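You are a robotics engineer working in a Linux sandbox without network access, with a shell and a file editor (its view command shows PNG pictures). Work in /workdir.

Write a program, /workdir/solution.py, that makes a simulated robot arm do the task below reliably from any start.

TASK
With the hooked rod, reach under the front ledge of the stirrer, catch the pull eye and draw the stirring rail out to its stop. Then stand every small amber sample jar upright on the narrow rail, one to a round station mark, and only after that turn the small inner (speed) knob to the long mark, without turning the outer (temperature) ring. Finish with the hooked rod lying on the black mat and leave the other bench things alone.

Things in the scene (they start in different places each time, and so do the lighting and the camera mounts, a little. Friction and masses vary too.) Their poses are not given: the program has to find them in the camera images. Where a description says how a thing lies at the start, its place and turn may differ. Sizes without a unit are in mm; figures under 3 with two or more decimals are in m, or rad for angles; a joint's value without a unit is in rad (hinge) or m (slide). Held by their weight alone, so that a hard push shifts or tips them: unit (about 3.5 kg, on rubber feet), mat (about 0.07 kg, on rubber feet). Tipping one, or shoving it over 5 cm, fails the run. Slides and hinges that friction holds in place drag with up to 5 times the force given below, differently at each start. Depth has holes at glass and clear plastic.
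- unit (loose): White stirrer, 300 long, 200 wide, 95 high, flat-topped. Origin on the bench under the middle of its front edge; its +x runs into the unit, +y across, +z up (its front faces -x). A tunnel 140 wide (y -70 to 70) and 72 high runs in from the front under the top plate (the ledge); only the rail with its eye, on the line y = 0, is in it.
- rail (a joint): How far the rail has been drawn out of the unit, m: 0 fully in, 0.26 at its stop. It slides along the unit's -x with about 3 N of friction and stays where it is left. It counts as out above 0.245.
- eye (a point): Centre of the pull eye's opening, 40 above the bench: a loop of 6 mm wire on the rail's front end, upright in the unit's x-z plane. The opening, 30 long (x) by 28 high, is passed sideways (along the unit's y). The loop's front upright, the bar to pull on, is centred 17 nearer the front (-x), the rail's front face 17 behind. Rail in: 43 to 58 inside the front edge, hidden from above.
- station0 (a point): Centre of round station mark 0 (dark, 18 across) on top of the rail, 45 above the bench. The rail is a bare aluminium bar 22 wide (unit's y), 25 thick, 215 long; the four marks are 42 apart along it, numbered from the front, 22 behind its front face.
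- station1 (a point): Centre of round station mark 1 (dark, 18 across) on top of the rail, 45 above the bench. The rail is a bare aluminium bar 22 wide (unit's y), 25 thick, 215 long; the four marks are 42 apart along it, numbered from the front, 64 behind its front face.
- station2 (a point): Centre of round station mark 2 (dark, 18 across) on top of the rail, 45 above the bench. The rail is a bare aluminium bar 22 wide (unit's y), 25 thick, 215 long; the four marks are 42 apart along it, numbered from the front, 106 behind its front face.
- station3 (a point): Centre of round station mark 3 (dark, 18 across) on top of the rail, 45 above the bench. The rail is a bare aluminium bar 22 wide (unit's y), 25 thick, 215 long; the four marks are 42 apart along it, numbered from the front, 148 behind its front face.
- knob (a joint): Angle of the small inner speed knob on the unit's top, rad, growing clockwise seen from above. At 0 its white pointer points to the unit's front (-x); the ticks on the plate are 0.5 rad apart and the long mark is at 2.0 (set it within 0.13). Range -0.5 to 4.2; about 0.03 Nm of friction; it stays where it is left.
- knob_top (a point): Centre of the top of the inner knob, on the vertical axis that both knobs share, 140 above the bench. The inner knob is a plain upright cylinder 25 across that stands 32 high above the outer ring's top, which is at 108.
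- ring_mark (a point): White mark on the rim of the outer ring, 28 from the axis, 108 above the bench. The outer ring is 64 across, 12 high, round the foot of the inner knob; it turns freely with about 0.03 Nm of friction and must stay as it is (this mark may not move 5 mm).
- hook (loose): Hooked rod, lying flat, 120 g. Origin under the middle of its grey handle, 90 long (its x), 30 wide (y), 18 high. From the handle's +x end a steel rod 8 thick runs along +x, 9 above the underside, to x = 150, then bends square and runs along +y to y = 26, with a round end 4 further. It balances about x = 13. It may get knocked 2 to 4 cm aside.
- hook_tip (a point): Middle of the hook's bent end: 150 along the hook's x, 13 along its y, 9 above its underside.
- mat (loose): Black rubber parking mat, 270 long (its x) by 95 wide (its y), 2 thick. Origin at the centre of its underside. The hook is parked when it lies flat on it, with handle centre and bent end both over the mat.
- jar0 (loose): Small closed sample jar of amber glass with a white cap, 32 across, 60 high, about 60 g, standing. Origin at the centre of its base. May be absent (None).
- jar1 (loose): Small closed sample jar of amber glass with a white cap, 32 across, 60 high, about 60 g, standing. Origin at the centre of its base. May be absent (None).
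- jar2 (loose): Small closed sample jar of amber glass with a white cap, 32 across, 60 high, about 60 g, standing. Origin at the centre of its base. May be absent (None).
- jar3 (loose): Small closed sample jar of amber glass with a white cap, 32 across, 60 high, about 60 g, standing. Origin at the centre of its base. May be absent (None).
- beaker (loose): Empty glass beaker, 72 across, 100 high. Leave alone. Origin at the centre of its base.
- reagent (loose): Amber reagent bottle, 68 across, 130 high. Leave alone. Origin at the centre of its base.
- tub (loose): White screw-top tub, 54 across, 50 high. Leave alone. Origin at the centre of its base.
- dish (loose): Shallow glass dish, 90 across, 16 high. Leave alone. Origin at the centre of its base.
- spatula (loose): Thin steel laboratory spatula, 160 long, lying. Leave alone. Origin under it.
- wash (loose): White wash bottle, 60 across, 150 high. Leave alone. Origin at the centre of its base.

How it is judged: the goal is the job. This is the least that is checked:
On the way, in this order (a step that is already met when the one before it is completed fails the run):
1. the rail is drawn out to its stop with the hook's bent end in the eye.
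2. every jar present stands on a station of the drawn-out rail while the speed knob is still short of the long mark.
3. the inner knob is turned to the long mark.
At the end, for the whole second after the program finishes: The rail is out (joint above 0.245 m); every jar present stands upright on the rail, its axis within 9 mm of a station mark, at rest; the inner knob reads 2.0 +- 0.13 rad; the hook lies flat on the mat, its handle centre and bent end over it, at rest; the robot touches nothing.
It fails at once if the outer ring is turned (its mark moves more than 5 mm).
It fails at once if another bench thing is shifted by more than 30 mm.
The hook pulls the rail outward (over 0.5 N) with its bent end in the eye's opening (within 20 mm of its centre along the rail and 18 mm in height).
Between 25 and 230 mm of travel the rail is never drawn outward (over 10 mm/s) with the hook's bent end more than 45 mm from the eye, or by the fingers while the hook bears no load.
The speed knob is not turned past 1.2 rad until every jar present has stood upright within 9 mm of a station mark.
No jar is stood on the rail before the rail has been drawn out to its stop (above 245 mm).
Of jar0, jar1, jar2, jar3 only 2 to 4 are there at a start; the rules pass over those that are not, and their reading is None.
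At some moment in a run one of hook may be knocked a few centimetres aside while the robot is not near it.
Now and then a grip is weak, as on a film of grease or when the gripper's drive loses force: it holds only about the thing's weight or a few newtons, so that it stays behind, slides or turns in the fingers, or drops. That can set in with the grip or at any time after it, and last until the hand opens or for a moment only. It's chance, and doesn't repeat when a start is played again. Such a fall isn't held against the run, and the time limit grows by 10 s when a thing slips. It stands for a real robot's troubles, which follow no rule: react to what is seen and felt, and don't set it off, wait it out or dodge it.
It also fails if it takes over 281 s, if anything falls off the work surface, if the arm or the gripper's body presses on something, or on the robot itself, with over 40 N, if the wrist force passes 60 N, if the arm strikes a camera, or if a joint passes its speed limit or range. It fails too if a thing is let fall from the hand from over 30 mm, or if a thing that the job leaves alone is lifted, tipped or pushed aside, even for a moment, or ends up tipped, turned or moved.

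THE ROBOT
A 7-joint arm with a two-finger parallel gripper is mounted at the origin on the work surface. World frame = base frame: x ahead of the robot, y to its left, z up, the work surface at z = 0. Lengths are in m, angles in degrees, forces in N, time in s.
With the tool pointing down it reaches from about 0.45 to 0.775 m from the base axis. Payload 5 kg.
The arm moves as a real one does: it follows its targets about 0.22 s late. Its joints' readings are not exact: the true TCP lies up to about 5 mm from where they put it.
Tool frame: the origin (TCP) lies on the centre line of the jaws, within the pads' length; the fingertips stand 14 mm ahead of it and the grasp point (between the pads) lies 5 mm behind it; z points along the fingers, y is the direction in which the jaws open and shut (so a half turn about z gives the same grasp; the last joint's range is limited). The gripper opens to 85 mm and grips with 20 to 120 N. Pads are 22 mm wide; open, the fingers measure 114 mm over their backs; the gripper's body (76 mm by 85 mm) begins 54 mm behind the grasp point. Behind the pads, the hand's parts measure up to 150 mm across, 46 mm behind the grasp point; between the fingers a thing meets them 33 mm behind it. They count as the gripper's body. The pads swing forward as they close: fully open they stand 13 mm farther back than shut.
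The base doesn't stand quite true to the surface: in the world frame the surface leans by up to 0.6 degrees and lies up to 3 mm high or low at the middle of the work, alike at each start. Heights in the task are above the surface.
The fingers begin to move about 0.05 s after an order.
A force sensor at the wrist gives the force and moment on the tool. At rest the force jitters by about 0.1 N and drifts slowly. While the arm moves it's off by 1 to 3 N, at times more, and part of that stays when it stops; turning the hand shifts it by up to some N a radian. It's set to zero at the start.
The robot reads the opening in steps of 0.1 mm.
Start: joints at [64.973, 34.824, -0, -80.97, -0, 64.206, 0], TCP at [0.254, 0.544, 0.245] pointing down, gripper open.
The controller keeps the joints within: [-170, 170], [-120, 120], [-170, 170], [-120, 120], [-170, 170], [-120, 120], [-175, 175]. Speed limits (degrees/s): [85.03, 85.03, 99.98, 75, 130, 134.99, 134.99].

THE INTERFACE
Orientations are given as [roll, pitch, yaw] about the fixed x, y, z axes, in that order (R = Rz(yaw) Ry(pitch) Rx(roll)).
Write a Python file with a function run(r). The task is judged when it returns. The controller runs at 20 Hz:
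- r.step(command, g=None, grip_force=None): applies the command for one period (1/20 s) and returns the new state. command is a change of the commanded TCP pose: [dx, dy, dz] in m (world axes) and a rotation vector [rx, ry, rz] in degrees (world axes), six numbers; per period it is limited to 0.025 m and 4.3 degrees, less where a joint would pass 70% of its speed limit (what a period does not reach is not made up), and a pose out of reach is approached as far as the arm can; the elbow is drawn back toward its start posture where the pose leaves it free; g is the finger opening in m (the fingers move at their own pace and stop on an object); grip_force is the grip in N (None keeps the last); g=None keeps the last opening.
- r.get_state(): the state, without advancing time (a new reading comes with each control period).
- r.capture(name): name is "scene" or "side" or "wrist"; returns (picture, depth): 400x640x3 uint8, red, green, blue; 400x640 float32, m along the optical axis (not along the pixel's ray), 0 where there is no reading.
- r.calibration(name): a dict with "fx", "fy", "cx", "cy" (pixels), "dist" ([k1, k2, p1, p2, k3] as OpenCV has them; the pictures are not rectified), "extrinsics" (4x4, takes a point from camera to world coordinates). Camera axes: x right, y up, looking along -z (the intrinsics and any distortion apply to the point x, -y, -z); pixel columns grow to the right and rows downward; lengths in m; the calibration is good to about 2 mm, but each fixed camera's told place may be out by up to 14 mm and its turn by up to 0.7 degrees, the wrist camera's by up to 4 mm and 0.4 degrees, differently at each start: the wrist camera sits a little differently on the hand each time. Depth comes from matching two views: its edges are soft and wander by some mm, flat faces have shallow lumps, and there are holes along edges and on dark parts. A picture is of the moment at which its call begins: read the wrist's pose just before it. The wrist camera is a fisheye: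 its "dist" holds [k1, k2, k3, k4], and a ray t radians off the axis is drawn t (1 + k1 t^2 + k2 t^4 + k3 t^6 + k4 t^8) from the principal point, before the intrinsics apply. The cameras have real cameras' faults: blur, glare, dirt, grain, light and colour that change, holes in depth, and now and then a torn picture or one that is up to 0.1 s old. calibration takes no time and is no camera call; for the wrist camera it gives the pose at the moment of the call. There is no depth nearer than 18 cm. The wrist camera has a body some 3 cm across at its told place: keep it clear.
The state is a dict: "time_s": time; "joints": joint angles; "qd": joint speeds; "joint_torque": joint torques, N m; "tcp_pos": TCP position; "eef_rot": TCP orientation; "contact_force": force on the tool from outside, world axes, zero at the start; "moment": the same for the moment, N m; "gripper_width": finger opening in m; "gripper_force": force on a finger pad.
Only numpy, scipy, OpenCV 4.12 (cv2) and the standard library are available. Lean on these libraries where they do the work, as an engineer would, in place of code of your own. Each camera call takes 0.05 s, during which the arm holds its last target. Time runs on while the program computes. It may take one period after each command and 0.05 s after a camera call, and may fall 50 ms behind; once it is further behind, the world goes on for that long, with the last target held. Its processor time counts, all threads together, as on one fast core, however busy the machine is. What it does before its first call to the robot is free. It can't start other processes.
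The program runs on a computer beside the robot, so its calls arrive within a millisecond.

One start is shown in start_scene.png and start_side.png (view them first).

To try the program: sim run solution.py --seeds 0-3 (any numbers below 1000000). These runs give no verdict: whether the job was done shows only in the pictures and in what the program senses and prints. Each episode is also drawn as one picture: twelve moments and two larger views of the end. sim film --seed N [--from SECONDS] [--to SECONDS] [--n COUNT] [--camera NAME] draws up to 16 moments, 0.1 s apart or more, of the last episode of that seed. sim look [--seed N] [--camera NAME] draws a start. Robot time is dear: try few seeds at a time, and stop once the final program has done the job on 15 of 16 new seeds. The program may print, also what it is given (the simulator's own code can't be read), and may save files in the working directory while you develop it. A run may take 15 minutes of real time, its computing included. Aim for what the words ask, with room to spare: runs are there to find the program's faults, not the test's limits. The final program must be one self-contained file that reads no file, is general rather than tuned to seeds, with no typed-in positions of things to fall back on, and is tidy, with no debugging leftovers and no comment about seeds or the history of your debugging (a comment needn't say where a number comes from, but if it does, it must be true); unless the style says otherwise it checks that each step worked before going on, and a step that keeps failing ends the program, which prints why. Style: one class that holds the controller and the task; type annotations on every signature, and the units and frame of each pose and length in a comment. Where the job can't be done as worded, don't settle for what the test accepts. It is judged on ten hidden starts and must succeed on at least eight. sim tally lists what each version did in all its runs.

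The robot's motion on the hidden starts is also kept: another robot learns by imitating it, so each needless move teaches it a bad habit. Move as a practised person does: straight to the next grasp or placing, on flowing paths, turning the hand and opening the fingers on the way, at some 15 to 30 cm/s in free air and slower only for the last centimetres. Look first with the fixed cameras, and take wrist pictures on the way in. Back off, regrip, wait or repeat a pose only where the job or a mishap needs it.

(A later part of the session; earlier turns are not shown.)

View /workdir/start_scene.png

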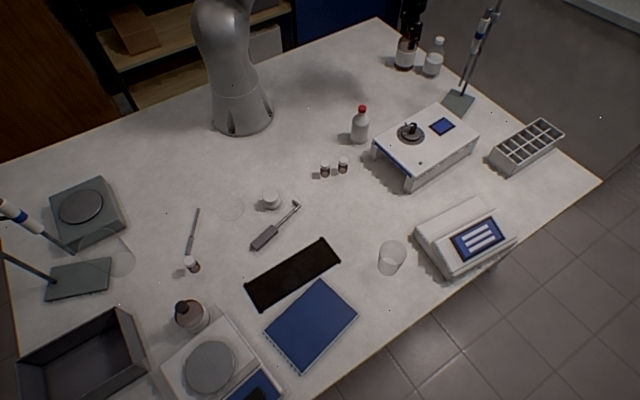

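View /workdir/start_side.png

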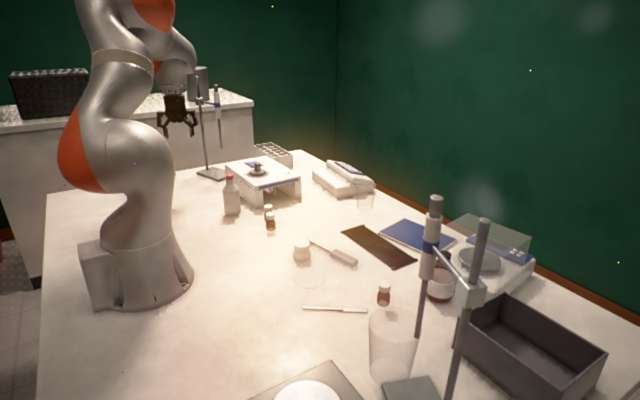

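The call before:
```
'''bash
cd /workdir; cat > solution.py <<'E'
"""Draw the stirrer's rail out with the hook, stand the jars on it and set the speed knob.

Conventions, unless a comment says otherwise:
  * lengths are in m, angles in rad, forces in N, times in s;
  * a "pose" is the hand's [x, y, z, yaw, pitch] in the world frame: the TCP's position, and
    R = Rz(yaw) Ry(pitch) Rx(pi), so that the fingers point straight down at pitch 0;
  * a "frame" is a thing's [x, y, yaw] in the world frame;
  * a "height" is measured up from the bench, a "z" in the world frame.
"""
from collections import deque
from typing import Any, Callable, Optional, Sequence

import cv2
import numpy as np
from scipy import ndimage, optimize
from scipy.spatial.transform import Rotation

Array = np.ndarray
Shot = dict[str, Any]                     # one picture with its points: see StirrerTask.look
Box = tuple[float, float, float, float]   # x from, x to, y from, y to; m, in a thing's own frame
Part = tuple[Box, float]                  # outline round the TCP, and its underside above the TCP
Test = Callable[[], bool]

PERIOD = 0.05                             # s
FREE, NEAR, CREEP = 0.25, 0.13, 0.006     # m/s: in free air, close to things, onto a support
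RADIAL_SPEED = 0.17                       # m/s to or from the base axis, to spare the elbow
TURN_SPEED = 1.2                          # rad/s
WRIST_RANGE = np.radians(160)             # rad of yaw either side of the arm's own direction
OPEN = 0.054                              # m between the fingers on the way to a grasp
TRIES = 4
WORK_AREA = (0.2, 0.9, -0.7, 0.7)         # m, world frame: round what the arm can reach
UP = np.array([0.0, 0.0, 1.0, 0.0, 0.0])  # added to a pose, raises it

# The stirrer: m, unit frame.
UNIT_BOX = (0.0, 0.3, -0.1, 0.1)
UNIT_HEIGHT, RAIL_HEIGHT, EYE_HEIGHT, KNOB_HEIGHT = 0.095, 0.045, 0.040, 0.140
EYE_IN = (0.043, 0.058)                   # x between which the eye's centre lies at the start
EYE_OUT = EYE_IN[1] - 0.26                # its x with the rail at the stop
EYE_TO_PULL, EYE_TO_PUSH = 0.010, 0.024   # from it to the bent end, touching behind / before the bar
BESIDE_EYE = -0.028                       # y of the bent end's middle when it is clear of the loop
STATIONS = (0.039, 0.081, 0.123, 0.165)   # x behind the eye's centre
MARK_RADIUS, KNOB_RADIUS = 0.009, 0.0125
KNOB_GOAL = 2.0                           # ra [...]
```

```text
0 [0.546 0.278 1.631] [ 0.473 -0.17   1.484] [ 0.643 -0.171  1.611] [0.116 0.035] 4 1635 [0.071 0.078 0.674]
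seed 2: ran (64.0 s, 0.1 s of it while the program computed)
  peaks (forces smoothed over 0.04 s; joint_speed as a share of its limit): {'wrist_N': 20.65, 'joint_speed': 0.5}
  printed:
    saving 7
    [0.3] survey (4, array([ 3.9291, -1.2084, -1.0656]))
    [4.8] measure_hook (array([ 0.009, -0.   ]), array([ 0.5289, -0.2178,  1.3701]))
    [13.3] pull_rail (True, 'eye -204.9', 'drag 7.1', 'peak 16.4')
    [16.1] set_down (True, 'dz 2.1 doubt 5.0 F 17')
    [19.1] find_disc (np.float64(0.06), array([3.528 , 6.2891]))
    [19.1] measure_marks (True, array([ 2.  , -0.75]))
    [22.4] measure_marks (True, array([0., 0.]))
    [23.8] set_down (True, 'dz 0.5 doubt 3.0 F 10')
    [25.6] find_disc (np.float64(0.06), array([3.3746, 8.2832]))
    [30.1] set_down (True, 'dz 0.5 doubt 3.0 F 13')
    [32.6] find_disc (np.float64(0.06), array([ 2.2242, 10.2006]))
    [37.6] set_down (True, 'dz 1.1 doubt 3.0 F 13')
    [40.6] find_disc (np.float64(0.06), array([-0.6903,  8.9735]))
    [46.1] set_down (True, 'dz 1.1 doubt 3.0 F 12')
    [48.0] find_disc (0.105, array([-0.9971, -0.0767]))
    [48.1] find_disc (0.105, array([ 0.0767, -0.9971]))
    [48.1] find_disc (0.105, array([0.9971, 0.0767]))
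    [48.2] find_disc (0.105, array([0., 0.]))
    [49.4] find_disc (0.14, array([-0.0767,  0.9971]))
    [50.7] read_knob 0.362
    [53.3] read_knob 2.003
    [54.1] hook_parked (False, array([-83.0494, -49.7525,  66.9292, -62.9972]))
    [54.1] The hook is not well on the mat: parking it again.
    [57.2] measure_hook (array([ 0.011, -0.   ]), array([ 0.6911, -0.2851,  1.4333]))
    [61.3] set_down (True, 'dz 0.7 doubt 5.0 F 12')
    v.py", line 1037, in run
        try: _main(t)
             ~~~~~^^^
      File "/workdir/dev.py", line 1039, in _main
        def _main(t): t.perform()
                      ~~~~~~~~~^^
      File "/workdir/dev.py", line 998, in perform
        if self.hook_parked():
           ~~~~~~~~~~~~~~~~^^
      File "/workdir/dev.py", line 1043, in g
        pre=(self.eye,self.rail_y); x=f(self,*a,**k); m=show(self,a,x,pre)
                                      ~^^^^^^^^^^^^^
      File "/workdir/dev.py", line 816, in hook_parked
        raise RuntimeError("the scene camera does not show the hook")
    RuntimeError: the scene camera does not show the hook
seed 3: ran (55.08 s, 0.13 s of it while the program computed)
  peaks (forces smoothed over 0.04 s; joint_speed as a share of its limit): {'wrist_N': 24.02, 'joint_speed': 0.5}
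  printed:
    saving 6
    [0.3] survey (3, array([ 0.757 , -0.7491,  0.7519]))
    [4.6] measure_hook (array([ 0.009, -0.   ]), array([ 0.5515, -0.1885,  1.6755]))
    [13.3] pull_rail (True, 'eye -204.8', 'drag 7.1', 'peak 14.5')
    [16.1] set_down (True, 'dz 2.3 doubt 5.0 F 13')
    [18.9] find_disc (np.float64(0.06), array([4.5324, 7.2427]))
    [18.9] measure_marks (True, array([1., 0.]))
    [22.0] measure_marks (True, array([ 0.  , -0.25]))
    [23.3] set_down (True, 'dz 0.8 doubt 3.0 F 10')
    [25.1] find_disc (np.float64(0.06), array([2.3734, 6.6609]))
    [29.4] set_down (True, 'dz 0.9 doubt 3.0 F 12')
    [32.0] find_disc (np.float64(0.06), array([1.9906, 9.7999]))
    [37.1] set_down (True, 'dz 1.1 doubt 3.0 F 10')
    [39.0] find_disc (0.105, array([0., 0.]))
    [39.0] find_disc (0.105, array([ 0.98  , -0.1991]))
    [39.1] find_disc (0.105, array([0.1991, 0.98  ]))
    [40.3] find_disc (0.14, array([-3.9199,  0.7962]))
    [41.6] read_knob 0.098
    [44.4] read_knob 1.985
    [45.3] hook_parked (False, array([-68.271 ,  39.4935,  77.1927,  78.3432]))
    [45.3] The hook is not well on the mat: parking it again.
    [48.4] measure_hook (array([ 0.0107, -0.    ]), array([ 0.6089, -0.26  ,  1.7453]))
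    [52.4] set_down (True, 'dz 0.4 doubt 5.0 F 5')
    v.py", line 1037, in run
        try: _main(t)
             ~~~~~^^^
      File "/workdir/dev.py", line 1039, in _main
        def _main(t): t.perform()
                      ~~~~~~~~~^^
      File "/workdir/dev.py", line 998, in perform
        if self.hook_parked():
           ~~~~~~~~~~~~~~~~^^
      File "/workdir/dev.py", line 1043, in g
        pre=(self.eye,self.rail_y); x=f(self,*a,**k); m=show(self,a,x,pre)
                                      ~^^^^^^^^^^^^^
      File "/workdir/dev.py", line 816, in hook_parked
        raise RuntimeError("the scene camera does not show the hook")
    RuntimeError: the scene camera does not show the hook
seed 2 drawn, picture: /workdir/pics/film_22_2.png
seed 3 drawn, picture: /workdir/pics/film_22_3.png
2 run
Traceback (most recent call last):
  File "/workdir/off.py", line 17, in <module>
    g=t.top_view(sh,np.zeros(3),A,.002,sh['plane']@[.55,0,1]);g=np.nan_to_num(g);im=cv2.cvtColor(np.clip(g*170/np.median(g),0,255).astype(np.uint8),cv2.COLOR_GRAY2BGR)
                                                                                    ~~~~~~~~~~~~^^^^^^^^^^^^^^^^^^^^^^^^^^^^^^^^^^^^^^^^^^^^^^^^^^^^^^^^^^^^^^^^^^^^^^^
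cv2.error: OpenCV(4.12.0) /io/opencv/modules/imgproc/src/color.simd_helpers.hpp:92: error: (-15:Bad number of channels) in function 'cv::impl::{anonymous}::CvtHelper<VScn, VDcn, VDepth, sizePolicy>::CvtHelper(cv::InputArray, cv::OutputArray, int) [with VScn = cv::impl::{anonymous}::Set<1>; VDcn = cv::impl::{anonymous}::Set<3, 4>; VDepth = cv::impl::{anonymous}::Set<0, 2, 5>; cv::impl::{anonymous}::SizePolicy sizePolicy = cv::impl::<unnamed>::NONE; cv::InputArray = const cv::_InputArray&; cv::OutputArray = const cv::_OutputArray&]'
> Invalid number of channels in input image:
>     'VScn::contains(scn)'
> where
>     'scn' is 3


real	2m11.343s
user	0m0.029s
sys	0m0.012s
```

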